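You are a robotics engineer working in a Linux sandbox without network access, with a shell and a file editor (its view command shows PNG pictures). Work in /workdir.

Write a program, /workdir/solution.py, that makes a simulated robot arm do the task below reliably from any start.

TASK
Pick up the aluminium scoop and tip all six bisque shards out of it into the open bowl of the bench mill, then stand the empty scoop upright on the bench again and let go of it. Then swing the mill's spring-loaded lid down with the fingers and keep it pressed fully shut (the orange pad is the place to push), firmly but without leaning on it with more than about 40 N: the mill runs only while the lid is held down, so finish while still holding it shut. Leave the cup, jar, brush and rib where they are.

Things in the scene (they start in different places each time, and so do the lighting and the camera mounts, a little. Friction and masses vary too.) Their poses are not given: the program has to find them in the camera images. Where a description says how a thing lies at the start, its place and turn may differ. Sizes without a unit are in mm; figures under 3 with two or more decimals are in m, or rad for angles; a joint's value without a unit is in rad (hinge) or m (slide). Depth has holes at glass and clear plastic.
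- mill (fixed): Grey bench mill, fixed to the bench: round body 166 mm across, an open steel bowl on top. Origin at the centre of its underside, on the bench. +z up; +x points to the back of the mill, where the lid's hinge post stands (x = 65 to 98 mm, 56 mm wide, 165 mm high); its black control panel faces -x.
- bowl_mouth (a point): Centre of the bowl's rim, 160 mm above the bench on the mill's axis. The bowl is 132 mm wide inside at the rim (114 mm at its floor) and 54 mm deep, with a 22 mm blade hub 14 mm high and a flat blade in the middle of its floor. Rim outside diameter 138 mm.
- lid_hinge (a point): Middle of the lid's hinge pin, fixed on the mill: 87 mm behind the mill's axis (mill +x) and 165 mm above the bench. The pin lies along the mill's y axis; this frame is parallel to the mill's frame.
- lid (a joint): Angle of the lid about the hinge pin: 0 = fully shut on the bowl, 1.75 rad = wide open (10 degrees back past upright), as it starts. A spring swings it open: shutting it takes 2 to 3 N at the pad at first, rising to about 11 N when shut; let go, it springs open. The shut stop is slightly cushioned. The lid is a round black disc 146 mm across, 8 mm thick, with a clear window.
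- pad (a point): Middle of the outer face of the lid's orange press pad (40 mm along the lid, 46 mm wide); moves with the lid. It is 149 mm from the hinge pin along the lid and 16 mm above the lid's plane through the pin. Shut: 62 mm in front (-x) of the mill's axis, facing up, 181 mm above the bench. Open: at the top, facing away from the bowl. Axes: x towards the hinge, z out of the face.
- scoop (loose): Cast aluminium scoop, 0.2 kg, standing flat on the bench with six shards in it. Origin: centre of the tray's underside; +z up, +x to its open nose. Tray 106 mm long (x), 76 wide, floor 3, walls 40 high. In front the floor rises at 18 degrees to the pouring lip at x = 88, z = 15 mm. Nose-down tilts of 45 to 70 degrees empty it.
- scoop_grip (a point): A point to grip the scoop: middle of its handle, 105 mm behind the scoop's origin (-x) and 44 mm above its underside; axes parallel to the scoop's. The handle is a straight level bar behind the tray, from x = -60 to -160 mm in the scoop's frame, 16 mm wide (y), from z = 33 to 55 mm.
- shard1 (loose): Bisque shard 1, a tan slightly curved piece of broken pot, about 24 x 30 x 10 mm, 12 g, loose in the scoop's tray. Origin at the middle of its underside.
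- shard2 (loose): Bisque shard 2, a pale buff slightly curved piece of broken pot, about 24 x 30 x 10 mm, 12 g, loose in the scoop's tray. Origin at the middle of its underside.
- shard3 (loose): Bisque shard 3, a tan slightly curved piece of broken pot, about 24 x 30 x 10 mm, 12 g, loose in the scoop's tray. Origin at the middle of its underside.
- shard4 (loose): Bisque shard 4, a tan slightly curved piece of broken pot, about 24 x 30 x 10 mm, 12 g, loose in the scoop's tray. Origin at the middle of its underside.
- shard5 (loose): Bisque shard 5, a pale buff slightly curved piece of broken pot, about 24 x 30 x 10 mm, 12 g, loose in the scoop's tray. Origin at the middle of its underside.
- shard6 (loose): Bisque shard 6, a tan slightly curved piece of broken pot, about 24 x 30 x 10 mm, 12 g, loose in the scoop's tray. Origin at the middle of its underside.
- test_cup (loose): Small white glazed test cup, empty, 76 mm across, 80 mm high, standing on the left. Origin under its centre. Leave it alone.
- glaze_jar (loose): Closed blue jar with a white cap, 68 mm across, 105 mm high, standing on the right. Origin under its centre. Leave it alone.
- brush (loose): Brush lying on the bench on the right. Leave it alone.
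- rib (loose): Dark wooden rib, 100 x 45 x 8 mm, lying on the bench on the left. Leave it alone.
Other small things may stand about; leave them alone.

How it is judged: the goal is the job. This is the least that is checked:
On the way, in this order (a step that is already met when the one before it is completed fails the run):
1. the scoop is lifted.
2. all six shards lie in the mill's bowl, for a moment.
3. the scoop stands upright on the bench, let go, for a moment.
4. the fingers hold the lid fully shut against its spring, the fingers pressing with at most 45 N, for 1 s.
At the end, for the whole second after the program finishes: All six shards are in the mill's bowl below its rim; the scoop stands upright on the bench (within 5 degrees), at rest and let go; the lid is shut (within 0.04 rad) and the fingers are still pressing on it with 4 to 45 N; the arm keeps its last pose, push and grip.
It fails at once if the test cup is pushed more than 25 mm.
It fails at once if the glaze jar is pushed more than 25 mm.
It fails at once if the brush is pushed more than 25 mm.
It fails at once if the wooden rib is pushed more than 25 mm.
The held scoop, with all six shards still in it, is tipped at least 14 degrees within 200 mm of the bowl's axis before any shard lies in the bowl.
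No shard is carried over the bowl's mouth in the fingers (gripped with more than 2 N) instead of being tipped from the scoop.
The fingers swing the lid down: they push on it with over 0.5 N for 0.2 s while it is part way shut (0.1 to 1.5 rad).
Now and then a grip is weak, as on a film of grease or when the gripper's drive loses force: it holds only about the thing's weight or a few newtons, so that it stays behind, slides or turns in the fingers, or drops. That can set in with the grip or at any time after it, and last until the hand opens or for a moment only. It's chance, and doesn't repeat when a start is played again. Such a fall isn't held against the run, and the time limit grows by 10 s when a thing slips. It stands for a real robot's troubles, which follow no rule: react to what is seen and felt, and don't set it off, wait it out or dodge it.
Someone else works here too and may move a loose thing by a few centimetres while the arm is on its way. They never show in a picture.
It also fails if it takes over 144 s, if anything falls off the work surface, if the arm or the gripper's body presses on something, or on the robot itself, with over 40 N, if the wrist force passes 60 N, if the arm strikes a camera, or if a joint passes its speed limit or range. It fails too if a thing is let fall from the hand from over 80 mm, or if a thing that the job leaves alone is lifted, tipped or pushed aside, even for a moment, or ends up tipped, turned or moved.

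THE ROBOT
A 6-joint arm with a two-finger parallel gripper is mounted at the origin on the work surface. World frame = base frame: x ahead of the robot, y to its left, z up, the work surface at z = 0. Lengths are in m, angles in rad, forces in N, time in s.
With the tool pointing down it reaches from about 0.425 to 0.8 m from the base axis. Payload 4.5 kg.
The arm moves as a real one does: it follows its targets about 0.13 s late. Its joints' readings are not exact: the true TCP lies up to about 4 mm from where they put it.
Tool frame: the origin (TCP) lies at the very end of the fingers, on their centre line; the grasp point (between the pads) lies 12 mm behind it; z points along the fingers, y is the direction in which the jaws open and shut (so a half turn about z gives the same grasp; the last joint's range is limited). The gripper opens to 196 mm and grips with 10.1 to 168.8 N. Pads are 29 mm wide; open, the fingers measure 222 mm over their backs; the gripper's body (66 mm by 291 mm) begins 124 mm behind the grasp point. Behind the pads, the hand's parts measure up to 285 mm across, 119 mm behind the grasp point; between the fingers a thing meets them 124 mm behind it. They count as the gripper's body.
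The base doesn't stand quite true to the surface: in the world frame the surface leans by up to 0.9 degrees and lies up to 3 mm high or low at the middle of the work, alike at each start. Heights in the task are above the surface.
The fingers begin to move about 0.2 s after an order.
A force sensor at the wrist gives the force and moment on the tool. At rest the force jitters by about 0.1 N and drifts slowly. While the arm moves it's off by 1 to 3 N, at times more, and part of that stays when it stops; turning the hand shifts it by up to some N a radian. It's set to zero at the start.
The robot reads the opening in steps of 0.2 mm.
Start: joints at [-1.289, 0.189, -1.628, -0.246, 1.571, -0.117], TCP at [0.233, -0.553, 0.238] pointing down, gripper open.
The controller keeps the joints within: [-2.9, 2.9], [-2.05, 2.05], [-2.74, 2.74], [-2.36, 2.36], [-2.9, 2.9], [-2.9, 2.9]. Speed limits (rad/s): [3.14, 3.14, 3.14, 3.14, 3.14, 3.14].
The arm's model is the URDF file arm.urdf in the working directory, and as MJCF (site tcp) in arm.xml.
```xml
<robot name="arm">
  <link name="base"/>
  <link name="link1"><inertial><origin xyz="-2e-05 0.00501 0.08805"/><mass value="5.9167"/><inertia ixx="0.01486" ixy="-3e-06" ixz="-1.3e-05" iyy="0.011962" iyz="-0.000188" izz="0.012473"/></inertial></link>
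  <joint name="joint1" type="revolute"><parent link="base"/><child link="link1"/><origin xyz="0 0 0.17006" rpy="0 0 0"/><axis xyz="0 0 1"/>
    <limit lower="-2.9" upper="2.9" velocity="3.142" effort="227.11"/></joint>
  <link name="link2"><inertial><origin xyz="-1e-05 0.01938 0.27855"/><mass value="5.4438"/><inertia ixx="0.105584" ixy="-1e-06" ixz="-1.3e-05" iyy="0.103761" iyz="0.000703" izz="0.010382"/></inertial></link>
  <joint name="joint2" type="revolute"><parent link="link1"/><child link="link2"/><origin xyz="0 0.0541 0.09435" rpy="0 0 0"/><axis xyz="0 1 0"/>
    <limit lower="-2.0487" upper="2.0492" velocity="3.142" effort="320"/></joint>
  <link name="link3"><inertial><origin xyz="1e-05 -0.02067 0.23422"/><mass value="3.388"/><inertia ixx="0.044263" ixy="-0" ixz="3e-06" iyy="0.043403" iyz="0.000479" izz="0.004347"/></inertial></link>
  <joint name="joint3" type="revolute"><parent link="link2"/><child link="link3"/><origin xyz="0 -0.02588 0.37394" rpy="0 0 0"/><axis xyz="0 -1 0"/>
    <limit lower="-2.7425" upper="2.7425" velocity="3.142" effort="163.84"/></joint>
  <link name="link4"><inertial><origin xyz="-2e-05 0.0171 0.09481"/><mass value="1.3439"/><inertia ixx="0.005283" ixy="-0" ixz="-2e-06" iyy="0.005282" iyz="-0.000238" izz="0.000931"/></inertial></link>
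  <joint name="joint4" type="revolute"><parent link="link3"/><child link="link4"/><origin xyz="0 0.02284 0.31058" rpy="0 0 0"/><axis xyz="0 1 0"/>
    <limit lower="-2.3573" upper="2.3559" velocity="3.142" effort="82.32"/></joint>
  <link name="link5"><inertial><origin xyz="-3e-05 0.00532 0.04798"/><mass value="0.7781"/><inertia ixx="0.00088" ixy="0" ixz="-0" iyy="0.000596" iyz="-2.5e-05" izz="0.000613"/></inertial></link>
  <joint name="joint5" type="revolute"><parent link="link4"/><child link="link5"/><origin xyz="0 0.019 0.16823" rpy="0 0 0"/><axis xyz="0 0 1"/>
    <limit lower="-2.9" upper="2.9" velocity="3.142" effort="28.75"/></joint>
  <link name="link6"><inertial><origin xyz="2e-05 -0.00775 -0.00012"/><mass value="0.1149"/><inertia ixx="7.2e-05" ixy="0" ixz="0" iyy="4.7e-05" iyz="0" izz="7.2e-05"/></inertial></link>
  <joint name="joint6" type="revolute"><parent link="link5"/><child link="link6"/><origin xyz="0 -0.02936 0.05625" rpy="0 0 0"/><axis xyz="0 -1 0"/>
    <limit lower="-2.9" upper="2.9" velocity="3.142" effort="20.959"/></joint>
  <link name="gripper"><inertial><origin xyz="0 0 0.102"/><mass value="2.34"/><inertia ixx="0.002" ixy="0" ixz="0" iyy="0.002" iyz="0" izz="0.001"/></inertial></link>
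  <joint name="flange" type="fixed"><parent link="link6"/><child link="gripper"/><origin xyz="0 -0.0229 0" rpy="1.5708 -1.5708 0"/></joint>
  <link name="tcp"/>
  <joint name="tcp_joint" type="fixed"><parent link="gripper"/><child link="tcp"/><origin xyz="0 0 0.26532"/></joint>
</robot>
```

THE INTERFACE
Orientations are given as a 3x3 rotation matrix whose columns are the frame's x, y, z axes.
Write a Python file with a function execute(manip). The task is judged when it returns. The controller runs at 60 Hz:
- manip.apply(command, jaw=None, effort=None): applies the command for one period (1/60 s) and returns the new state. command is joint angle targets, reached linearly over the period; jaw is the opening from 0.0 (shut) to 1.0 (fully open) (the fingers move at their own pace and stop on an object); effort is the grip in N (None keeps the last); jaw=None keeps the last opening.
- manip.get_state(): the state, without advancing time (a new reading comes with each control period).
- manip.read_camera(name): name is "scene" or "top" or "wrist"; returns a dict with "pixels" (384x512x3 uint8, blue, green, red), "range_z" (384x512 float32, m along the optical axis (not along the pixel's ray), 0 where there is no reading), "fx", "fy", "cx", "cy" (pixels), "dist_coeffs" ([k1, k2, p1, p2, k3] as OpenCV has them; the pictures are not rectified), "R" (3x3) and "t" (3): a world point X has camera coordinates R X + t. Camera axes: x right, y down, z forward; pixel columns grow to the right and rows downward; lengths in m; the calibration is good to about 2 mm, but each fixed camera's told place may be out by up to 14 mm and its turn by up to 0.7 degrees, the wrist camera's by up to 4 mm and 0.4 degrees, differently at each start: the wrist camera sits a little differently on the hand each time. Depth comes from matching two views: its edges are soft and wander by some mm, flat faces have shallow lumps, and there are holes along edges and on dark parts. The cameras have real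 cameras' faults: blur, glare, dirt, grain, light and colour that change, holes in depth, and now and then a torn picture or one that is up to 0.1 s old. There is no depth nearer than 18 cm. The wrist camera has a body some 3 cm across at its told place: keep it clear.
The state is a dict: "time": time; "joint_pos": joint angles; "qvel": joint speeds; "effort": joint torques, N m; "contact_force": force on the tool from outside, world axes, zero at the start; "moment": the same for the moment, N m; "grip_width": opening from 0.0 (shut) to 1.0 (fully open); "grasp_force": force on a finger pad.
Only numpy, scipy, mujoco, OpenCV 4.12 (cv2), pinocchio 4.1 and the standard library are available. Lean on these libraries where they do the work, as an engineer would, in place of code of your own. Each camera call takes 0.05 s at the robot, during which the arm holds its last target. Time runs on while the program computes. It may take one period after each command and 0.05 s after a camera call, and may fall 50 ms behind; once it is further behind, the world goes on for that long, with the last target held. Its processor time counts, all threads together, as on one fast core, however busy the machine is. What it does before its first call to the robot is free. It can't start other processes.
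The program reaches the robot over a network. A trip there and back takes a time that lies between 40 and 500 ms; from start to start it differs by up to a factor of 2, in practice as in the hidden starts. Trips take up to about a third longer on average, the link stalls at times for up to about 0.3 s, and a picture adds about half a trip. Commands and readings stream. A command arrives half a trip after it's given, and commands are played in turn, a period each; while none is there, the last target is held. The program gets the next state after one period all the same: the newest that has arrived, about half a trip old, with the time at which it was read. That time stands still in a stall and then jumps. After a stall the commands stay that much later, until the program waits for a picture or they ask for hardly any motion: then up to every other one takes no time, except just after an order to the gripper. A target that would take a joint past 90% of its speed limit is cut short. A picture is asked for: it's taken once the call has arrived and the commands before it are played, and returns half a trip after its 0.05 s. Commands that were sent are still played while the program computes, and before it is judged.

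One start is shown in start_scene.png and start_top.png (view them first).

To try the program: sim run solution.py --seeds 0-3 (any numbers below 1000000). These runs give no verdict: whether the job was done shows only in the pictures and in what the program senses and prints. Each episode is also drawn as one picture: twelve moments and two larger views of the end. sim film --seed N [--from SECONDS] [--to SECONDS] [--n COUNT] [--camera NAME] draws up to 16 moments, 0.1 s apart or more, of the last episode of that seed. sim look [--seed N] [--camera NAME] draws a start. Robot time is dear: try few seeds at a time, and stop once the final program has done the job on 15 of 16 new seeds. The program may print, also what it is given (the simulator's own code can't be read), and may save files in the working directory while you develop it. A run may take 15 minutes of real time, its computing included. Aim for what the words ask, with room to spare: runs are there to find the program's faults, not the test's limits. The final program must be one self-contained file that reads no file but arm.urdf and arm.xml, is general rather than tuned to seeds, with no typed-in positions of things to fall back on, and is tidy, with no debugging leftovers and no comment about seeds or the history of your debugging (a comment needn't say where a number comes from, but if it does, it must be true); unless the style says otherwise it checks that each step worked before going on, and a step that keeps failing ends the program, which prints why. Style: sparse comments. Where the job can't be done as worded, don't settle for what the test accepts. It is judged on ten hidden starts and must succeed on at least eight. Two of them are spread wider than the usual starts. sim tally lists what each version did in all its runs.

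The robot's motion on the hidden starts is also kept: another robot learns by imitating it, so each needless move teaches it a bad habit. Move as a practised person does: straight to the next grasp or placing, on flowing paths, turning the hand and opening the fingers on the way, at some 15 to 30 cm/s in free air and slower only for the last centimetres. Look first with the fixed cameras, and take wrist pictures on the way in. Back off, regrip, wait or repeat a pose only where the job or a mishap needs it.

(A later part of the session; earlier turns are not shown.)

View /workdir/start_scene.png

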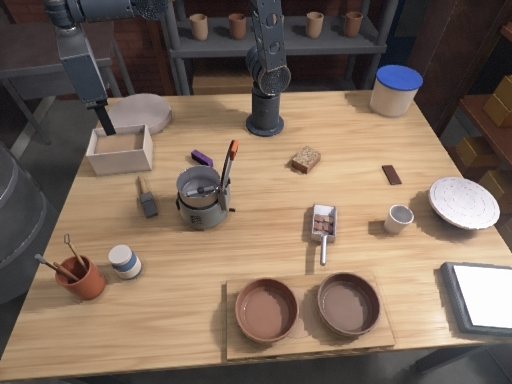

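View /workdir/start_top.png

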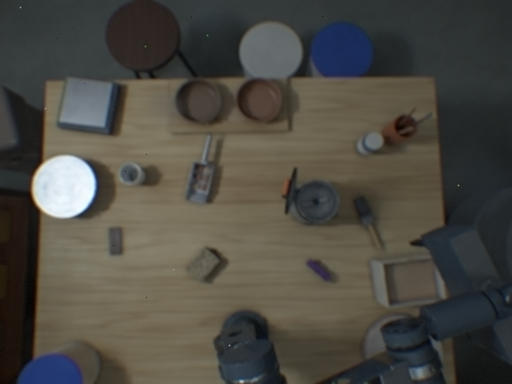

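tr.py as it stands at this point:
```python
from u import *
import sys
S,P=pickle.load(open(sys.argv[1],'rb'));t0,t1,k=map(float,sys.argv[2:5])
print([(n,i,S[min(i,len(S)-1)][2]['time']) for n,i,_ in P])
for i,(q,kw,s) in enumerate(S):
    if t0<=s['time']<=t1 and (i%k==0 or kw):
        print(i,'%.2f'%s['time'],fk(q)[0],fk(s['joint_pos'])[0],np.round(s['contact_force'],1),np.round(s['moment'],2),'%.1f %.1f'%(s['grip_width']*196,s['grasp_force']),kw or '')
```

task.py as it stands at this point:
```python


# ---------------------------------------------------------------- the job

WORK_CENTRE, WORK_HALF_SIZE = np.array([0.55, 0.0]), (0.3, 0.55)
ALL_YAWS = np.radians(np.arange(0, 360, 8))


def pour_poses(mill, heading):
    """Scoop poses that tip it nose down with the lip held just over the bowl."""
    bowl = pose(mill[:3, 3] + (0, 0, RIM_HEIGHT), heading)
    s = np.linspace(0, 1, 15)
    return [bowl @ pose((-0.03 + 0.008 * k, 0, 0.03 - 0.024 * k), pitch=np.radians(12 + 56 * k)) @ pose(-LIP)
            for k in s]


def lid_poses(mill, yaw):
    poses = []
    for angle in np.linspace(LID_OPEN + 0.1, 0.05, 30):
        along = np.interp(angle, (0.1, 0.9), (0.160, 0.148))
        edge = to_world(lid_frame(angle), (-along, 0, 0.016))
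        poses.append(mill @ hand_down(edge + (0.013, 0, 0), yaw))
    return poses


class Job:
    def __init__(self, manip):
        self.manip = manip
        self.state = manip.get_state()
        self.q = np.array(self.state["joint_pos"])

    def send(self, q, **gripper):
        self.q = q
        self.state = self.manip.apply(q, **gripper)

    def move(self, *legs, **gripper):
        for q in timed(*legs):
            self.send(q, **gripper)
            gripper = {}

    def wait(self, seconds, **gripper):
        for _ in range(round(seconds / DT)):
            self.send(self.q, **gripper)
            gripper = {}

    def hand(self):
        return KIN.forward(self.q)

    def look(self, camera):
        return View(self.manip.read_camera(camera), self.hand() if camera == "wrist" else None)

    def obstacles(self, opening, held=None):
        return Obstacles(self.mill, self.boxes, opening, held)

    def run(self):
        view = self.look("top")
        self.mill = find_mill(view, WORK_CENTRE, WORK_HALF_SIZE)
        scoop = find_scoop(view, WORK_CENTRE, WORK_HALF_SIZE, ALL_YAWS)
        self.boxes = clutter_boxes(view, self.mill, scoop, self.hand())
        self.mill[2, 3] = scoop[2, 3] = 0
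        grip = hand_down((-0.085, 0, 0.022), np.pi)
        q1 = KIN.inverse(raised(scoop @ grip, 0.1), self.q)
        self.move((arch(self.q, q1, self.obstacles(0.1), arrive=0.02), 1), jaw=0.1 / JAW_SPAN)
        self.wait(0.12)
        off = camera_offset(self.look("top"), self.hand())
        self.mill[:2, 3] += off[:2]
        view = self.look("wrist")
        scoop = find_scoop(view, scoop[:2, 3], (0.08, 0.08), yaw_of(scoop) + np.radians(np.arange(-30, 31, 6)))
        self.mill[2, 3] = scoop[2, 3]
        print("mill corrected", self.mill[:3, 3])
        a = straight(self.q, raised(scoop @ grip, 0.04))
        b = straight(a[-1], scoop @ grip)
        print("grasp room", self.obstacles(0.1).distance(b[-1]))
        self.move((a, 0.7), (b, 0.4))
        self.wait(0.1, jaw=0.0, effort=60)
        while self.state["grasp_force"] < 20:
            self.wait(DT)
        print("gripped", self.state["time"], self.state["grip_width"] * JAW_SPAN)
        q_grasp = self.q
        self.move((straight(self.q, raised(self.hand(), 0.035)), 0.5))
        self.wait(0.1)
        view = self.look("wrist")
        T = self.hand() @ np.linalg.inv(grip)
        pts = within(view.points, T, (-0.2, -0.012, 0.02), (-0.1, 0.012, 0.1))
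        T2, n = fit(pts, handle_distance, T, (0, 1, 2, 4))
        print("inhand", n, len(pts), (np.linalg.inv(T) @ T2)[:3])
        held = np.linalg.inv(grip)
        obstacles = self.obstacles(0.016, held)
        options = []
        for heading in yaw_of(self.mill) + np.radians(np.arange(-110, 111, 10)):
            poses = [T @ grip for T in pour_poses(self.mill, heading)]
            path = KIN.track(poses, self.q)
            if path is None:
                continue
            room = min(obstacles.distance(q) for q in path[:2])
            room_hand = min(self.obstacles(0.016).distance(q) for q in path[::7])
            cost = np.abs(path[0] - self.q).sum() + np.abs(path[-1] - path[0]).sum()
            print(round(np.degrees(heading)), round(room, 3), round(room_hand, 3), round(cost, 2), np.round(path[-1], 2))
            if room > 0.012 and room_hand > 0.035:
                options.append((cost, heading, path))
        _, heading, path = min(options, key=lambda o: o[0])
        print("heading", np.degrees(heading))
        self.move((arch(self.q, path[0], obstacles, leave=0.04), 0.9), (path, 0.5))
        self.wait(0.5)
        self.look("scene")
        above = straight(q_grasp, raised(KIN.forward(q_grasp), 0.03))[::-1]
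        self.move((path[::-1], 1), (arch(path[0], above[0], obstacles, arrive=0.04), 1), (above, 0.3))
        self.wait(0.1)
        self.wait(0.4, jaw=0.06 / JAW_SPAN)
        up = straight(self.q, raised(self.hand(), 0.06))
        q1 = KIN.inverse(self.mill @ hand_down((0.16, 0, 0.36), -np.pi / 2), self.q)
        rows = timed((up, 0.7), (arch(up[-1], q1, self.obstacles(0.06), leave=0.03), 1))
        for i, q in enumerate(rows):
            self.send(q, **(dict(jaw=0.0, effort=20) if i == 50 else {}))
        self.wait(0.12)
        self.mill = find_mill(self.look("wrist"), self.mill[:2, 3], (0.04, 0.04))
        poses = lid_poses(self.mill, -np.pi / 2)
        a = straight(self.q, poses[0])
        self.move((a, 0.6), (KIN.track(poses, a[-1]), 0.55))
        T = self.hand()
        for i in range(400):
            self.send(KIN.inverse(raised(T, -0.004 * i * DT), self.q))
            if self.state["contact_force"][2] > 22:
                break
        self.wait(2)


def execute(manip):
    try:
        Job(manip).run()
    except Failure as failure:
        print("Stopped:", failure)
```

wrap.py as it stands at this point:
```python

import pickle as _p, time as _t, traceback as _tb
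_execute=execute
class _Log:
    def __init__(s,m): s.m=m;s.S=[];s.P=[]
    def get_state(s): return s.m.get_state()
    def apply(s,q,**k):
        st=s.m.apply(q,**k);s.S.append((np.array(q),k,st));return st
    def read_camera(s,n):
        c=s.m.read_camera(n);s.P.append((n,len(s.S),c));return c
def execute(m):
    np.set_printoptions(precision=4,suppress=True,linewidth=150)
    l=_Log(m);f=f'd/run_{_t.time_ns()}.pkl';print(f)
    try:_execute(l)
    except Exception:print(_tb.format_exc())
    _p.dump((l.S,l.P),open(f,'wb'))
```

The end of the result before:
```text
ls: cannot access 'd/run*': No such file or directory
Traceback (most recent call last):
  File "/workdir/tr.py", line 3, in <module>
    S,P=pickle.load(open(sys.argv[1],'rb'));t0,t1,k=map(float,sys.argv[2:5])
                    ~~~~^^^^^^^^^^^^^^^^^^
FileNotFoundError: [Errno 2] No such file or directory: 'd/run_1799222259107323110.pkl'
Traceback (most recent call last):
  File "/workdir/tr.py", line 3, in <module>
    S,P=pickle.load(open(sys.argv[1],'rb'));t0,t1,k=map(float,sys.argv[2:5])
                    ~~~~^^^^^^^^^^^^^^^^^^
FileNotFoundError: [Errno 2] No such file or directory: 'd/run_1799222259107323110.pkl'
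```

```bash
cd /workdir; python3 - <<'E'
s=open('task.py').read()
a=s.index("        for i in range(400)");b=s.index("        self.wait(2)")
s=s[:a]+'''        z = T[2, 3]
        for i in range(900):
            z = max(z - 0.002 * DT, min(z, KIN.forward(self.state["joint_pos"])[2, 3] - 0.0007))
            self.send(KIN.inverse(raised(T, z - T[2, 3]), self.q))
            if self.state["contact_force"][2] > 25:
                break
        print("mill z", self.mill[2, 3], "end z", z, self.state["contact_force"])
'''+s[b:]
s=s.replace("12 + 56 * k","12 + 52 * k")
open('task.py','w').write(s)
s=open('wrap.py').read()
s=s.replace("    _p.dump((l.S,l.P),open(f,'wb'))","    finally:_p.dump((l.S,l.P),open(f,'wb'))")
open('wrap.py','w').write(s)
E
cat core.py per.py task.py wrap.py > dev.py; sim run dev.py --seeds 2-4 | tee out.txt; f=$(grep -o 'd/run.*pkl' out.txt | head -1);  python3 tr.py $f 24 50 10;  python3 tr.py $f 5 20 12
```

```text
seed 2: ran (41.65 s, 0.33 s of it while the program computed)
  peaks (forces smoothed over 0.04 s; joint_speed as a share of its limit): {'wrist_N': 12.21, 'joint_speed': 0.37}
  printed:
    d/run_1799222336966721359.pkl
    mill 0.14851337813084176 518 603 [0.5178 0.293 ] 44.919693550757685
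    scoop 0.30399895811286914 138 173 [ 0.525  -0.1876] 133.8721079707508
    offset 1759 1838 [-0.0088  0.0022 -0.0082]
    scoop 0.45300735052895813 2420 2559 [ 0.5102 -0.1855] 132.93591479451547
    mill corrected [ 0.5089  0.2952 -0.001 ]
    grasp room 0.05
    gripped 5.825 0.0156510737913486
    inhand 1963 1984 [[ 1.      0.      0.0003  0.0015]
     [ 0.      1.     -0.      0.001 ]
     [-0.0003  0.      1.     -0.0016]]
    -65 0.014 0.041 7.36 [ 0.08  0.29 -1.38  0.52  2.57 -2.27]
    -55 0.014 -0.262 8.38 [ 0.11  0.45 -1.06  0.84  2.48 -2.47]
    95 0.014 0.026 8.62 [ 0.68  0.71 -0.59  1.13  0.73  2.57]
    105 0.014 0.021 7.52 [ 0.7   0.51 -0.99  0.79  0.62  2.4 ]
    115 0.014 0.021 6.36 [ 0.72  0.36 -1.34  0.4   0.53  2.17]
    125 0.014 0.021 5.09 [ 0.73  0.25 -1.68 -0.11  0.47  1.85]
    135 0.014 0.024 5.04 [ 0.74  0.25 -1.96 -0.73  0.46  1.46]
    145 0.014 0.042 5.33 [ 0.73  0.38 -2.1  -1.34  0.5   1.08]
    155 0.014 0.041 5.49 [ 0.71  0.5  -2.15 -1.78  0.61  0.77]
    heading 144.9196935507577
    mill 0.15390093496157586 4215 4587 [0.5022 0.2926] 44.73878657293947
    mill z 0.002252405272798594 end z 0.19122903081502746 [5.0003 6.5888 8.9597]
seed 3: stopped at 12.15 s: the force at the wrist passed 60 N (12.15 s, 0.21 s of it while the program computed)
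  peaks (forces smoothed over 0.04 s; joint_speed as a share of its limit): {'wrist_N': 63.57, 'joint_speed': 0.2}
  printed:
    d/run_1799222336905758808.pkl
    mill 0.11881836823299541 408 461 [ 0.5814 -0.3011] 65.45252490367918
    scoop 0.4324671581565652 218 264 [0.5126 0.2741] 133.1375418392611
    offset 1309 1397 [-0.0007  0.0104 -0.0068]
    scoop 0.607672378701861 2542 2689 [0.5102 0.2834] 133.68052761346766
    mill corrected [ 0.5807 -0.2906  0.0037]
    grasp room 0.05
    gripped 7.9667 0.0156510737913486
    inhand 2002 2043 [[ 1.     -0.     -0.0058  0.0015]
     [-0.      1.      0.     -0.0005]
     [ 0.0058 -0.      1.     -0.001 ]]
    45 0.014 0.046 7.91 [-0.31  0.81 -0.44  1.07  0.64  2.43]
    55 0.014 0.05 6.39 [-0.29  0.56 -0.98  0.59  0.55  2.21]
    65 0.014 0.05 4.95 [-0.28  0.42 -1.39  0.07  0.48  1.91]
    75 0.014 0.05 4.66 [-0.27  0.38 -1.7  -0.55  0.45  1.53]
    85 0.014 0.046 5.41 [-0.28  0.47 -1.87 -1.15  0.49  1.14]
    95 0.014 0.04 5.89 [-0.29  0.58 -1.92 -1.59  0.59  0.82]
    105 0.014 0.034 6.3 [-0.32  0.65 -1.95 -1.88  0.73  0.58]
    115 0.014 0.026 6.6 [-0.37  0.68 -1.97 -2.06  0.9   0.4 ]
    125 0.014 0.021 6.73 [-0.42  0.69 -2.01 -2.18  1.1   0.25]
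    135 0.014 0.021 6.77 [-0.49  0.69 -2.04 -2.26  1.31  0.13]
    145 0.014 0.021 6.69 [-0.56  0.69 -2.07 -2.3   1.53  0.02]
    155 0.014 0.024 7.08 [-0.63  0.68 -2.08 -2.3   1.75 -0.09]
    165 0.014 0.042 7.47 [-0.7   0.67 -2.09 -2.26  1.97 -0.21]
    175 0.014 0.041 7.72 [-0.77  0.65 -2.08 -2.17  2.18 -0.34]
    heading 75.45252490367918
seed 4: ran (41.92 s, 0.18 s of it while the program computed)
  peaks (forces smoothed over 0.04 s; joint_speed as a share of its limit): {'wrist_N': 12.24, 'joint_speed': 0.37}
  printed:
    d/run_1799222336906595787.pkl
    mill 0.1542859439051878 500 593 [0.5154 0.2983] 43.5452635917034
    scoop 0.28423664041435737 130 171 [ 0.4766 -0.1377] 126.53859594019876
    offset 1553 1639 [0.0112 0.0022 0.0105]
    scoop 0.47426759174282174 2486 2646 [ 0.4802 -0.1376] 128.06371732152192
    mill corrected [ 0.5266  0.3004 -0.0027]
    grasp room 0.05
    gripped 6.0583 0.015430636132315522
    inhand 2070 2092 [[ 1.     -0.     -0.0044 -0.0016]
     [-0.      1.      0.     -0.0005]
     [ 0.0044 -0.      1.     -0.0017]]
    -66 0.014 0.041 7.43 [ 0.09  0.32 -1.37  0.46  2.59 -2.23]
    -56 0.014 -0.262 8.52 [ 0.11  0.48 -1.03  0.82  2.49 -2.44]
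    94 0.014 0.026 8.96 [ 0.67  0.82 -0.37  1.23  0.74  2.58]
    104 0.014 0.021 7.68 [ 0.69  0.59 -0.87  0.85  0.63  2.41]
    114 0.014 0.021 6.48 [ 0.71  0.42 -1.25  0.45  0.54  2.18]
    124 0.014 0.021 5.14 [ 0.72  0.3  -1.6  -0.06  0.47  1.87]
    134 0.014 0.024 5.04 [ 0.72  0.29 -1.89 -0.68  0.46  1.49]
    144 0.014 0.042 5.38 [ 0.72  0.41 -2.04 -1.29  0.5   1.1 ]
    154 0.014 0.041 5.65 [ 0.7   0.53 -2.08 -1.73  0.6   0.79]
    heading 143.54526359170342
    mill 0.17162302774924676 3954 4196 [0.52   0.2954] 44.004381736521594
    mill z -0.0008222478003332271 end z 0.18815437994184092 [5.2861 6.6241 8.5366]
seed 2 drawn, picture: /workdir/pics/film_17_2.png
seed 3 drawn, picture: /workdir/pics/film_17_3.png
seed 4 drawn, picture: /workdir/pics/film_17_4.png
3 run
[('top', 0, 0.4917), ('top', 136, 3.8167), ('wrist', 136, 3.8167), ('wrist', 305, 7.2667), ('scene', 582, 12.3667), ('wrist', 1028, 20.4)]
1250 24.10 [0.4603 0.2511 0.1912] [0.4622 0.2538 0.195 ] [5.  6.6 9. ] [ 1.91 -1.37 -0.02] 0.4 4.7 
1260 24.24 [0.4603 0.2511 0.1912] [0.4622 0.2537 0.195 ] [5.  6.7 9.1] [ 1.9  -1.37 -0.03] 0.4 4.7 
1270 24.43 [0.4603 0.2511 0.1912] [0.4622 0.2537 0.195 ] [4.9 6.7 9.2] [ 1.91 -1.36 -0.03] 0.4 4.7 
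1280 24.60 [0.4603 0.2511 0.1912] [0.4622 0.2538 0.1951] [4.9 6.6 9.2] [ 1.9  -1.35 -0.03] 0.4 4.7 
1290 24.77 [0.4603 0.2511 0.1912] [0.4622 0.2537 0.1951] [4.9 6.6 9.1] [ 1.9  -1.37 -0.03] 0.4 4.7 
1300 24.93 [0.4603 0.2511 0.1912] [0.4622 0.2537 0.195 ] [4.9 6.7 9.1] [ 1.89 -1.37 -0.03] 0.4 4.7 
1310 25.09 [0.4603 0.2511 0.1912] [0.4622 0.2537 0.195 ] [4.9 6.5 9.2] [ 1.89 -1.38 -0.03] 0.4 4.7 
1320 25.27 [0.4603 0.2511 0.1912] [0.4622 0.2537 0.1951] [5.  6.7 9.2] [ 1.9  -1.37 -0.03] 0.4 4.7 
1330 25.43 [0.4603 0.2511 0.1912] [0.4622 0.2537 0.195 ] [4.9 6.6 9.1] [ 1.91 -1.37 -0.02] 0.4 4.7 
1340 25.58 [0.4603 0.2511 0.1912] [0.4622 0.2538 0.1951] [5.  6.7 9.1] [ 1.9  -1.36 -0.04] 0.4 4.7 
1350 25.75 [0.4603 0.2511 0.1912] [0.4622 0.2537 0.195 ] [4.8 6.6 9.1] [ 1.89 -1.37 -0.03] 0.4 4.7 
1360 25.93 [0.4603 0.2511 0.1912] [0.4622 0.2538 0.1951] [5.  6.7 9.2] [ 1.91 -1.36 -0.03] 0.4 4.7 
1370 26.09 [0.4603 0.2511 0.1912] [0.4622 0.2538 0.195 ] [4.9 6.5 9.2] [ 1.91 -1.35 -0.03] 0.4 4.7 
1380 26.27 [0.4603 0.2511 0.1912] [0.4622 0.2537 0.1951] [4.9 6.7 9. ] [ 1.89 -1.36 -0.04] 0.4 4.7 
1390 26.43 [0.4603 0.2511 0.1912] [0.4622 0.2537 0.195 ] [4.9 6.5 9.1] [ 1.9  -1.37 -0.02] 0.4 4.7 
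1400 26.59 [0.4603 0.2511 0.1912] [0.4622 0.2537 0.1951] [5.  6.6 9.1] [ 1.92 -1.37 -0.04] 0.4 4.7 
1410 26.76 [0.4603 0.2511 0.1912] [0.4622 0.2537 0.195 ] [5.1 6.6 9. ] [ 1.9  -1.36 -0.03] 0.4 4.7 
1420 26.93 [0.4603 0.2511 0.1912] [0.4622 0.2537 0.1951] [5.  6.6 9. ] [ 1.9  -1.36 -0.04] 0.4 4.7 
1430 27.09 [0.4603 0.2511 0.1912] [0.4622 0.2537 0.195 ] [4.9 6.5 9.1] [ 1.9  -1.36 -0.03] 0.4 4.7 
1440 27.27 [0.4603 0.2511 0.1912] [0.4622 0.2537 0.1951] [4.8 6.5 9.1] [ 1.9  -1.35 -0.04] 0.4 4.7 
1450 27.43 [0.4603 0.2511 0.1912] [0.4622 0.2537 0.195 ] [4.9 6.6 9.1] [ 1.9  -1.38 -0.03] 0.4 4.7 
1460 27.59 [0.4603 0.2511 0.1912] [0.4622 0.2537 0.195 ] [4.8 6.5 9.1] [ 1.9  -1.37 -0.03] 0.4 4.7 
1470 27.75 [0.4603 0.2511 0.1912] [0.4622 0.2538 0.195 ] [4.9 6.6 9. ] [ 1.89 -1.37 -0.02] 0.4 4.7 
1480 27.93 [0.4603 0.2511 0.1912] [0.4622 0.2538 0.195 ] [4.9 6.7 9. ] [ 1.9  -1.37 -0.03] 0.4 4.7 
1490 28.09 [0.4603 0.2511 0.1912] [0.4622 0.2537 0.195 ] [4.9 6.7 9. ] [ 1.9  -1.37 -0.05] 0.4 4.7 
1500 28.27 [0.4603 0.2511 0.1912] [0.4622 0.2537 0.195 ] [4.8 6.7 9. ] [ 1.91 -1.37 -0.03] 0.4 4.7 
1510 28.36 [0.4603 0.2511 0.1912] [0.4622 0.2537 0.1951] [4.8 6.6 9. ] [ 1.9  -1.37 -0.04] 0.4 4.7 
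1520 28.60 [0.4603 0.2511 0.1912] [0.4622 0.2537 0.195 ] [4.9 6.6 9.1] [ 1.9  -1.36 -0.04] 0.4 4.7 
1530 28.75 [0.4603 0.2511 0.1912] [0.4622 0.2537 0.195 ] [4.9 6.7 9. ] [ 1.91 -1.36 -0.02] 0.4 4.7 
1540 28.92 [0.4603 0.2511 0.1912] [0.4622 0.2538 0.1951] [4.9 6.5 9.1] [ 1.89 -1.36 -0.03] 0.4 4.7 
1550 29.09 [0.4603 0.2511 0.1912] [0.4622 0.2537 0.1951] [4.8 6.7 8.9] [ 1.91 -1.37 -0.03] 0.4 4.7 
1560 29.26 [0.4603 0.2511 0.1912] [0.4622 0.2537 0.195 ] [4.8 6.7 9.1] [ 1.91 -1.37 -0.04] 0.4 4.7 
1570 29.43 [0.4603 0.2511 0.1912] [0.4622 0.2537 0.195 ] [4.8 6.7 9.1] [ 1.9  -1.36 -0.03] 0.4 4.7 
1580 29.59 [0.4603 0.2511 0.1912] [0.4622 0.2538 0.1951] [4.9 6.6 9.2] [ 1.9  -1.36 -0.03] 0.4 4.7 
1590 29.75 [0.4603 0.2511 0.1912] [0.4622 0.2537 0.195 ] [4.9 6.6 9. ] [ 1.9  -1.37 -0.03] 0.4 4.7 
1600 29.93 [0.4603 0.2511 0.1912] [0.4622 0.2538 0.195 ] [4.9 6.6 9.1] [ 1.9  -1.36 -0.05] 0.4 4.7 
1610 30.09 [0.4603 0.2511 0.1912] [0.4622 0.2537 0.195 ] [4.8 6.6 9.1] [ 1.9  -1.37 -0.04] 0.4 4.7 
1620 30.26 [0.4603 0.2511 0.1912] [0.4622 0.2537 0.1951] [4.9 6.7 8.9] [ 1.91 -1.38 -0.04] 0.4 4.7 
1630 30.43 [0.4603 0.2511 0.1912] [0.4622 0.2537 0.195 ] [5.  6.7 9.1] [ 1.9  -1.37 -0.05] 0.4 4.7 
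1640 30.59 [0.4603 0.2511 0.1912] [0.4622 0.2537 0.1951] [4.8 6.6 9.1] [ 1.9  -1.36 -0.04] 0.4 4.7 
1650 30.76 [0.4603 0.2511 0.1912] [0.4622 0.2537 0.1951] [5.  6.6 9. ] [ 1.91 -1.37 -0.03] 0.4 4.7 
1660 30.93 [0.4603 0.2511 0.1912] [0.4622 0.2537 0.195 ] [4.9 6.6 9. ] [ 1.91 -1.38 -0.03] 0.4 4.7 
1670 31.10 [0.4603 0.2511 0.1912] [0.4622 0.2537 0.195 ] [4.9 6.6 9. ] [ 1.91 -1.37 -0.04] 0.4 4.7 
1680 31.25 [0.4603 0.2511 0.1912] [0.4622 0.2537 0.195 ] [5.  6.6 9. ] [ 1.89 -1.37 -0.04] 0.4 4.7 
1690 31.42 [0.4603 0.2511 0.1912] [0.4622 0.2537 0.195 ] [4.9 6.6 9. ] [ 1.9  -1.36 -0.03] 0.4 4.7 
1700 31.60 [0.4603 0.2511 0.1912] [0.4622 0.2537 0.195 ] [5.  6.5 8.9] [ 1.9  -1.37 -0.04] 0.4 4.7 
1710 31.77 [0.4603 0.2511 0.1912] [0.4622 0.2537 0.195 ] [4.9 6.6 9. ] [ 1.89 -1.36 -0.02] 0.4 4.7 
1720 31.93 [0.4603 0.2511 0.1912] [0.4622 0.2537 0.1951] [5.  6.6 8.9] [ 1.9  -1.37 -0.04] 0.4 4.7 
1730 32.10 [0.4603 0.2511 0.1912] [0.4622 0.2537 0.1951] [4.9 6.6 9. ] [ 1.89 -1.37 -0.04] 0.4 4.7 
1740 32.26 [0.4603 0.2511 0.1912] [0.4622 0.2537 0.195 ] [4.9 6.7 9. ] [ 1.91 -1.36 -0.03] 0.4 4.7 
1750 32.43 [0.4603 0.2511 0.1912] [0.4622 0.2537 0.195 ] [4.8 6.6 9. ] [ 1.89 -1.37 -0.04] 0.4 4.7 
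1760 32.60 [0.4603 0.2511 0.1912] [0.4622 0.2537 0.195 ] [4.9 6.6 9. ] [ 1.9  -1.37 -0.03] 0.4 4.7 
1770 32.77 [0.4603 0.2511 0.1912] [0.4622 0.2537 0.195 ] [4.9 6.6 9. ] [ 1.9  -1.36 -0.03] 0.4 4.7 
1780 32.92 [0.4603 0.2511 0.1912] [0.4622 0.2537 0.195 ] [5.  6.6 9.1] [ 1.9  -1.37 -0.04] 0.4 4.7 
1790 33.09 [0.4603 0.2511 0.1912] [0.4622 0.2537 0.195 ] [4.9 6.7 9. ] [ 1.91 -1.37 -0.04] 0.4 4.7 
1800 33.27 [0.4603 0.2511 0.1912] [0.4622 0.2537 0.1951] [4.8 6.6 9.1] [ 1.89 -1.36 -0.04] 0.4 4.7 
1810 33.42 [0.4603 0.2511 0.1912] [0.4622 0.2537 0.195 ] [5.  6.6 9. ] [ 1.9  -1.37 -0.02] 0.4 4.7 
1820 33.59 [0.4603 0.2511 0.1912] [0.4622 0.2537 0.1951] [4.9 6.6 8.9] [ 1.91 -1.37 -0.04] 0.4 4.7 
1830 33.76 [0.4603 0.2511 0.1912] [0.4622 0.2537 0.195 ] [4.9 6.5 9. ] [ 1.89 -1.36 -0.03] 0.4 4.7 
1840 33.93 [0.4603 0.2511 0.1912] [0.4622 0.2537 0.1951] [5.  6.5 9.1] [ 1.9  -1.36 -0.04] 0.4 4.7 
1850 34.09 [0.4603 0.2511 0.1912] [0.4622 0.2537 0.1951] [4.9 6.6 9. ] [ 1.9  -1.37 -0.05] 0.4 4.7 
1860 34.27 [0.4603 0.2511 0.1912] [0.4622 0.2537 0.1951] [4.9 6.7 9. ] [ 1.9  -1.36 -0.04] 0.4 4.7 
1870 34.42 [0.4603 0.2511 0.1912] [0.4622 0.2537 0.195 ] [4.7 6.7 9. ] [ 1.92 -1.37 -0.03] 0.4 4.7 
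1880 34.60 [0.4603 0.2511 0.1912] [0.4622 0.2537 0.1951] [4.9 6.6 8.9] [ 1.9  -1.37 -0.04] 0.4 4.7 
1890 34.77 [0.4603 0.2511 0.1912] [0.4622 0.2537 0.195 ] [5.  6.7 8.9] [ 1.9  -1.36 -0.03] 0.4 4.7 
1900 34.92 [0.4603 0.2511 0.1912] [0.4622 0.2538 0.1951] [4.9 6.5 9. ] [ 1.91 -1.37 -0.03] 0.4 4.7 
1910 35.09 [0.4603 0.2511 0.1912] [0.4622 0.2537 0.1951] [5.  6.6 9.1] [ 1.89 -1.37 -0.03] 0.4 4.7 
1920 35.27 [0.4603 0.2511 0.1912] [0.4622 0.2537 0.195 ] [4.9 6.6 9. ] [ 1.9  -1.37 -0.02] 0.4 4.7 
1930 35.42 [0.4603 0.2511 0.1912] [0.4622 0.2537 0.1951] [4.9 6.6 8.9] [ 1.91 -1.37 -0.02] 0.4 4.7 
1940 35.60 [0.4603 0.2511 0.1912] [0.4622 0.2537 0.195 ] [5.  6.5 9. ] [ 1.9  -1.37 -0.05] 0.4 4.7 
1950 35.77 [0.4603 0.2511 0.1912] [0.4622 0.2537 0.195 ] [5.  6.7 8.9] [ 1.9  -1.36 -0.05] 0.4 4.7 
1960 35.92 [0.4603 0.2511 0.1912] [0.4622 0.2537 0.195 ] [4.9 6.5 9. ] [ 1.89 -1.37 -0.04] 0.4 4.7 
1970 36.10 [0.4603 0.2511 0.1912] [0.4622 0.2537 0.1951] [5.1 6.6 9. ] [ 1.91 -1.35 -0.02] 0.4 4.7 
1980 36.26 [0.4603 0.2511 0.1912] [0.4622 0.2537 0.195 ] [4.9 6.6 9. ] [ 1.9  -1.38 -0.03] 0.4 4.7 
1990 36.43 [0.4603 0.2511 0.1912] [0.4622 0.2538 0.1951] [5.  6.5 9. ] [ 1.92 -1.36 -0.05] 0.4 4.7 
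2000 36.59 [0.4603 0.2511 0.1912] [0.4622 0.2537 0.195 ] [5.1 6.6 9. ] [ 1.89 -1.37 -0.03] 0.4 4.7 
2010 36.76 [0.4603 0.2511 0.1912] [0.4622 0.2537 0.195 ] [5.  6.6 9. ] [ 1.9  -1.37 -0.03] 0.4 4.7 
2020 36.92 [0.4603 0.2511 0.1912] [0.4622 0.2538 0.195 ] [5.  6.6 9. ] [ 1.9  -1.37 -0.05] 0.4 4.7 
2030 37.10 [0.4603 0.2511 0.1912] [0.4622 0.2538 0.195 ] [4.9 6.5 9. ] [ 1.9  -1.37 -0.03] 0.4 4.7 
2040 37.27 [0.4603 0.2511 0.1912] [0.4622 0.2537 0.195 ] [5.  6.5 8.9] [ 1.9  -1.37 -0.03] 0.4 4.7 
2050 37.42 [0.4603 0.2511 0.1912] [0.4622 0.2537 0.195 ] [5.  6.6 8.9] [ 1.9  -1.36 -0.04] 0.4 4.7 
2060 37.59 [0.4603 0.2511 0.1912] [0.4622 0.2537 0.195 ] [5.  6.6 8.9] [ 1.91 -1.36 -0.01] 0.4 4.7 
2070 37.76 [0.4603 0.2511 0.1912] [0.4622 0.2537 0.195 ] [4.9 6.6 9. ] [ 1.9  -1.36 -0.03] 0.4 4.7 
2080 37.93 [0.4603 0.2511 0.1912] [0.4622 0.2537 0.195 ] [5.  6.7 9. ] [ 1.91 -1.37 -0.03] 0.4 4.7 
2090 38.10 [0.4603 0.2511 0.1912] [0.4622 0.2537 0.195 ] [4.9 6.6 8.9] [ 1.89 -1.37 -0.03] 0.4 4.7 
2100 38.26 [0.4603 0.2511 0.1912] [0.4622 0.2538 0.1951] [5.1 6.5 8.9] [ 1.89 -1.38 -0.03] 0.4 4.7 
2110 38.42 [0.4603 0.2511 0.1912] [0.4622 0.2537 0.195 ] [5.1 6.6 9. ] [ 1.9  -1.37 -0.04] 0.4 4.7 
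2120 38.59 [0.4603 0.2511 0.1912] [0.4622 0.2537 0.195 ] [5.1 6.6 9. ] [ 1.9  -1.37 -0.04] 0.4 4.7 
2130 38.75 [0.4603 0.2511 0.1912] [0.4622 0.2537 0.195 ] [5.  6.6 8.9] [ 1.91 -1.36 -0.02] 0.4 4.7 
2140 38.93 [0.4603 0.2511 0.1912] [0.4622 0.2538 0.1951] [5.  6.7 9. ] [ 1.91 -1.37 -0.04] 0.4 4.7 
2150 39.10 [0.4603 0.2511 0.1912] [0.4622 0.2537 0.195 ] [5.  6.6 9. ] [ 1.92 -1.35 -0.03] 0.4 4.7 
2160 39.26 [0.4603 0.2511 0.1912] [0.4622 0.2538 0.195 ] [5.  6.6 8.9] [ 1.91 -1.36 -0.04] 0.4 4.7 
2170 39.42 [0.4603 0.2511 0.1912] [0.4622 0.2537 0.1951] [5.  6.6 9. ] [ 1.9  -1.38 -0.03] 0.4 4.7 
2180 39.60 [0.4603 0.2511 0.1912] [0.4622 0.2537 0.1951] [4.9 6.6 9.1] [ 1.9  -1.36 -0.04] 0.4 4.7 
2190 39.77 [0.4603 0.2511 0.1912] [0.4622 0.2537 0.1951] [5.  6.6 8.9] [ 1.9  -1.37 -0.03] 0.4 4.7 
2200 39.93 [0.4603 0.2511 0.1912] [0.4622 0.2538 0.195 ] [5.  6.6 8.9] [ 1.9  -1.37 -0.03] 0.4 4.7 
[('top', 0, 0.4917), ('top', 136, 3.8167), ('wrist', 136, 3.8167), ('wrist', 305, 7.2667), ('scene', 582, 12.3667), ('wrist', 1028, 20.4)]
216 5.14 [ 0.5681 -0.2478  0.021 ] [ 0.5683 -0.2472  0.0244] [-0.3 -0.3 -1. ] [0.01 0.01 0.  ] 100.1 0.0 
228 5.33 [ 0.5681 -0.2478  0.021 ] [ 0.5684 -0.2477  0.0214] [-0.1 -0.1  0. ] [-0.02 -0.    0.01] 100.1 0.0 
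240 5.53 [ 0.5681 -0.2478  0.021 ] [ 0.5683 -0.2478  0.0213] [-0.3  0.   0.3] [0.   0.01 0.  ] 77.8 0.0 
252 5.74 [ 0.5681 -0.2478  0.021 ] [ 0.5682 -0.2478  0.0211] [-0.1  0.   0.3] [-0.01  0.01 -0.  ] 32.2 0.0 
264 5.94 [ 0.5681 -0.2478  0.0215] [ 0.5682 -0.2478  0.0211] [-0.6 -0.   1.1] [-0.05  0.13  0.02] 15.7 59.9 
276 6.15 [ 0.5683 -0.2478  0.0354] [ 0.5682 -0.2478  0.0211] [-0.5 -0.1  1.1] [-0.05  0.13  0.03] 15.7 59.9 
288 6.35 [ 0.5682 -0.2478  0.0543] [ 0.5681 -0.2478  0.0211] [ 0.8 -0.8 -0.3] [-0.27 -0.24 -0.01] 15.7 59.9 
300 6.54 [ 0.5681 -0.2478  0.056 ] [ 0.567  -0.2471  0.0313] [ 0.7 -0.2 -4. ] [-0.16 -0.12 -0.  ] 15.7 59.9 
312 7.38 [ 0.5682 -0.2475  0.0573] [ 0.5681 -0.2478  0.0559] [-0.1  0.1 -2.9] [-0.15 -0.14 -0.01] 15.7 59.9 
324 7.58 [ 0.5715 -0.2354  0.0816] [ 0.5681 -0.2478  0.056 ] [-0.   0.1 -2.9] [-0.15 -0.15  0.  ] 15.7 59.9 
336 7.78 [ 0.5805 -0.1976  0.1107] [ 0.5679 -0.2475  0.0577] [-0.7 -0.4 -4.5] [-0.22 -0.12 -0.01] 15.7 59.9 
348 7.98 [ 0.5912 -0.1529  0.1312] [ 0.5709 -0.2366  0.0788] [-0.8 -1.9 -3. ] [-0.42 -0.08  0.02] 15.7 59.9 
360 8.18 [ 0.6016 -0.1091  0.1536] [ 0.58   -0.2028  0.1082] [-0.1 -1.5 -1.7] [-0.25 -0.12  0.01] 15.7 59.9 
372 8.38 [ 0.6116 -0.0675  0.1803] [ 0.5896 -0.1613  0.128 ] [-0.2 -0.1 -3.4] [-0.14 -0.11 -0.  ] 15.7 59.9 
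384 8.57 [ 0.6213 -0.0268  0.2083] [ 0.6    -0.1173  0.1498] [ 0.5 -0.6 -4.2] [-0.08 -0.09  0.01] 15.7 59.9 
396 8.78 [0.6311 0.0142 0.2359] [ 0.6104 -0.0736  0.1769] [ 0.1 -0.5 -3.2] [-0.03 -0.02  0.  ] 15.7 59.9 
408 8.98 [0.6416 0.0582 0.2565] [ 0.6202 -0.0328  0.2047] [-0.4 -0.4 -2.7] [0.06 0.09 0.01] 15.7 59.9 
420 9.18 [0.6531 0.1061 0.2576] [0.63   0.0082 0.2323] [ 0.6 -0.  -3.5] [ 0.11  0.19 -0.  ] 15.7 59.9 
432 9.38 [0.6642 0.1526 0.2437] [0.6402 0.0498 0.2548] [ 0.  -0.5 -0.9] [0.13 0.3  0.01] 15.7 59.9 
444 9.57 [0.6684 0.1815 0.2385] [0.651  0.0971 0.2598] [ 0.5 -0.7 -2.4] [0.25 0.4  0.01] 15.7 59.9 
456 9.78 [0.6629 0.1873 0.2522] [0.662  0.1439 0.2481] [ 0.4 -0.2 -3.1] [0.37 0.36 0.02] 15.7 59.9 
468 9.98 [0.6553 0.1927 0.2664] [0.6677 0.1776 0.2403] [ 0.6  1.2 -1.7] [0.54 0.44 0.04] 15.7 59.9 
480 10.18 [0.6462 0.1991 0.2795] [0.6641 0.1862 0.25  ] [ 0.3  0.1 -2.8] [0.57 0.76 0.01] 15.7 59.9 
492 10.38 [0.6357 0.2065 0.2914] [0.657  0.1917 0.2643] [-0.3 -0.4 -2.6] [0.75 1.07 0.02] 15.7 59.9 
504 10.57 [0.6239 0.2147 0.3019] [0.6482 0.1981 0.2775] [ 0.1  0.2 -3.3] [0.95 1.36 0.01] 15.7 59.9 
516 10.78 [0.611  0.2238 0.3109] [0.638  0.2054 0.2897] [ 0.3  0.1 -2.3] [1.11 1.58 0.  ] 15.7 59.9 
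528 10.98 [0.5971 0.2336 0.3182] [0.626  0.2139 0.3023] [ 0.2  0.2 -1.8] [1.26 1.82 0.  ] 15.7 60.0 
540 11.18 [0.5855 0.2415 0.3229] [0.6133 0.2229 0.3114] [-0.  -0.1 -2. ] [1.4  2.01 0.01] 15.7 60.0 
552 11.38 [0.5839 0.2426 0.3236] [0.5996 0.2326 0.3188] [-0.2 -0.6 -2.4] [1.55 2.23 0.01] 15.7 60.0 
564 11.58 [0.5839 0.2426 0.3236] [0.5875 0.2409 0.3234] [-0.9  0.8 -3.4] [1.73 2.45 0.01] 15.7 60.0 
576 11.78 [0.5839 0.2426 0.3236] [0.5843 0.2427 0.3244] [ 0.1  0.  -2. ] [1.7  2.41 0.01] 15.7 60.0 
588 12.47 [0.5844 0.2422 0.3233] [0.5839 0.2426 0.3236] [ 0.2 -0.1 -2.1] [1.68 2.39 0.01] 15.7 60.0 
600 12.66 [0.6    0.2322 0.3162] [0.5839 0.2426 0.3236] [ 0.2 -0.  -2. ] [1.69 2.41 0.02] 15.7 60.0 
612 12.87 [0.626  0.2139 0.2995] [0.5842 0.2423 0.3227] [-0.9  0.9 -2.1] [ 1.7   2.47 -0.01] 15.7 60.0 
624 13.06 [0.6477 0.1985 0.2768] [0.5955 0.2356 0.3159] [-1.7  1.4 -2.5] [1.7  2.4  0.01] 15.7 60.0 
636 13.28 [0.6637 0.1866 0.2499] [0.623  0.2169 0.3   ] [ 0.2  1.4 -1.4] [1.3  1.85 0.01] 15.7 60.0 
648 13.47 [0.6658 0.1609 0.2412] [0.6444 0.2014 0.2801] [ 0.2  0.1 -0.8] [0.99 1.4  0.01] 15.7 60.0 
660 13.68 [0.6542 0.1104 0.2557] [0.6618 0.1882 0.2537] [ 1.5  0.1 -2.3] [0.7  0.78 0.05] 15.7 60.0 
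672 13.88 [0.6415 0.0573 0.2544] [0.6654 0.1641 0.2404] [ 2.2  1.2 -4.6] [0.54 0.27 0.05] 15.7 60.0 
684 14.07 [0.6299 0.0089 0.2304] [0.6571 0.1192 0.2528] [ 0.8  0.2 -0.9] [0.32 0.36 0.02] 15.7 60.0 
696 14.27 [ 0.6191 -0.0363  0.1992] [0.6448 0.0665 0.2554] [-0.3  0.6 -0.2] [0.2 0.3 0. ] 15.7 60.0 
708 14.47 [ 0.6083 -0.0814  0.168 ] [0.6323 0.0171 0.2349] [-0.8 -0.5 -2.4] [0.14 0.3  0.01] 15.7 60.0 
720 14.66 [ 0.5971 -0.1282  0.1396] [ 0.6219 -0.0266  0.2069] [ 0.1  1.2 -1.3] [0.1  0.14 0.  ] 15.7 60.0 
732 14.87 [ 0.5854 -0.1776  0.116 ] [ 0.6106 -0.0736  0.1743] [ 0.4  0.  -2.7] [ 0.01  0.02 -0.01] 15.7 60.0 
744 15.07 [ 0.5743 -0.224   0.0883] [ 0.5995 -0.1201  0.1452] [-0.2 -0.2 -2. ] [-0.05 -0.07 -0.  ] 15.7 60.0 
756 15.27 [ 0.5686 -0.2465  0.0514] [ 0.5879 -0.169   0.1209] [-0.9  0.  -2.3] [-0.11 -0.1   0.  ] 15.7 60.0 
768 15.47 [ 0.5682 -0.2478  0.0316] [ 0.5769 -0.2164  0.0946] [-0.5 -1.4 -0.6] [-0.28 -0.04 -0.  ] 15.7 60.0 
780 15.67 [ 0.5681 -0.2478  0.0216] [ 0.5694 -0.244   0.0585] [ 0.1 -1.3 -3.5] [-0.35 -0.05  0.01] 15.7 60.0 
792 15.87 [ 0.5681 -0.2478  0.021 ] [ 0.5682 -0.248   0.0354] [-0.1  0.1 -2.2] [-0.14 -0.1   0.  ] 15.7 60.0 
795 15.92 [ 0.5681 -0.2478  0.021 ] [ 0.5683 -0.2479  0.0314] [ 0.1  0.7 -2.5] [-0.12 -0.11 -0.  ] 15.7 60.0 {'jaw': 0.3061224489795918}
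804 16.07 [ 0.5681 -0.2478  0.021 ] [ 0.5681 -0.2477  0.0232] [-0.   0.2 -3. ] [-0.12 -0.1   0.  ] 15.7 60.0 
816 16.27 [ 0.5681 -0.2478  0.021 ] [ 0.5684 -0.2478  0.0215] [-0.2  0.1 -0.7] [0.06 0.19 0.02] 15.7 60.0 
828 16.48 [ 0.5682 -0.2478  0.0234] [ 0.5684 -0.2479  0.0214] [ 0.3 -0.   0.1] [-0.   -0.01  0.02] 23.1 0.0 
840 16.67 [ 0.5684 -0.2479  0.0505] [ 0.5683 -0.2479  0.0213] [ 0.2 -0.  -0.1] [-0.01  0.01 -0.01] 57.1 0.0 
852 16.88 [ 0.5693 -0.2394  0.0913] [ 0.5673 -0.2473  0.0218] [-0.4 -0.2 -1.7] [0.   0.02 0.  ] 60.0 0.0 
864 17.07 [ 0.5726 -0.1993  0.1254] [ 0.5676 -0.2475  0.0435] [ 0.5  0.7 -1.2] [ 0.   -0.01  0.01] 60.0 0.0 
869 17.14 [ 0.5743 -0.1787  0.1361] [ 0.5678 -0.2475  0.0576] [-0.5 -0.6 -0.8] [-0.11  0.01 -0.01] 60.0 0.0 {'jaw': 0.0, 'effort': 20}
876 17.27 [ 0.5768 -0.1492  0.1499] [ 0.5687 -0.2413  0.0847] [ 0.2 -1.9  0.5] [-0.24  0.04 -0.  ] 60.0 0.0 
888 17.48 [ 0.581  -0.0983  0.1729] [ 0.5721 -0.2061  0.1204] [-0.3 -1.8 -0.3] [-0.08  0.   -0.  ] 60.0 0.0 
900 17.68 [ 0.5851 -0.0484  0.1978] [ 0.5761 -0.157   0.1459] [-0.4 -0.4 -0.1] [-0.01 -0.    0.02] 58.4 0.0 
912 17.87 [0.5891 0.0001 0.2254] [ 0.5802 -0.1083  0.168 ] [-0.1  0.2  0.1] [-0.01  0.   -0.01] 21.6 0.0 
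924 18.07 [0.593  0.0476 0.2547] [ 0.5845 -0.0562  0.1935] [-0.1  0.4  0.3] [ 0.01 -0.    0.02] 0.4 0.0 
936 18.27 [0.597  0.095  0.2843] [ 0.5887 -0.0076  0.2208] [0.6 0.3 0.1] [-0.01 -0.    0.01] 0.4 0.0 
948 18.47 [0.6009 0.1426 0.3137] [0.5926 0.0381 0.2487] [ 1.1  0.5 -0.3] [-0.01 -0.05 -0.  ] 0.4 0.0 
960 18.68 [0.605  0.1914 0.3408] [0.5968 0.0875 0.2808] [ 0.1 -0.4  0.3] [-0.01  0.01 -0.01] 0.4 0.0 
972 18.87 [0.6093 0.2437 0.3594] [0.6007 0.133  0.3091] [ 0.7 -0.3 -0.5] [-0.02 -0.02 -0.  ] 0.4 0.0 
984 18.97 [0.6138 0.2988 0.366 ] [0.6027 0.157  0.3236] [ 0.2  0.3 -0.4] [-0.03 -0.    0.  ] 0.4 0.0 
996 19.27 [0.6185 0.3546 0.3644] [0.6082 0.2272 0.3557] [0.1 3.4 1.6] [ 0.45 -0.02  0.01] 0.4 0.0 
1008 19.48 [0.6219 0.4005 0.36  ] [0.6106 0.2532 0.362 ] [-0.5 -1.9  0.3] [-0.2  -0.01 -0.01] 0.4 0.0 
1020 19.68 [0.6222 0.4082 0.359 ] [0.6153 0.3063 0.3667] [ 0.3 -0.5  0.6] [-0.03 -0.   -0.01] 0.4 0.0
```

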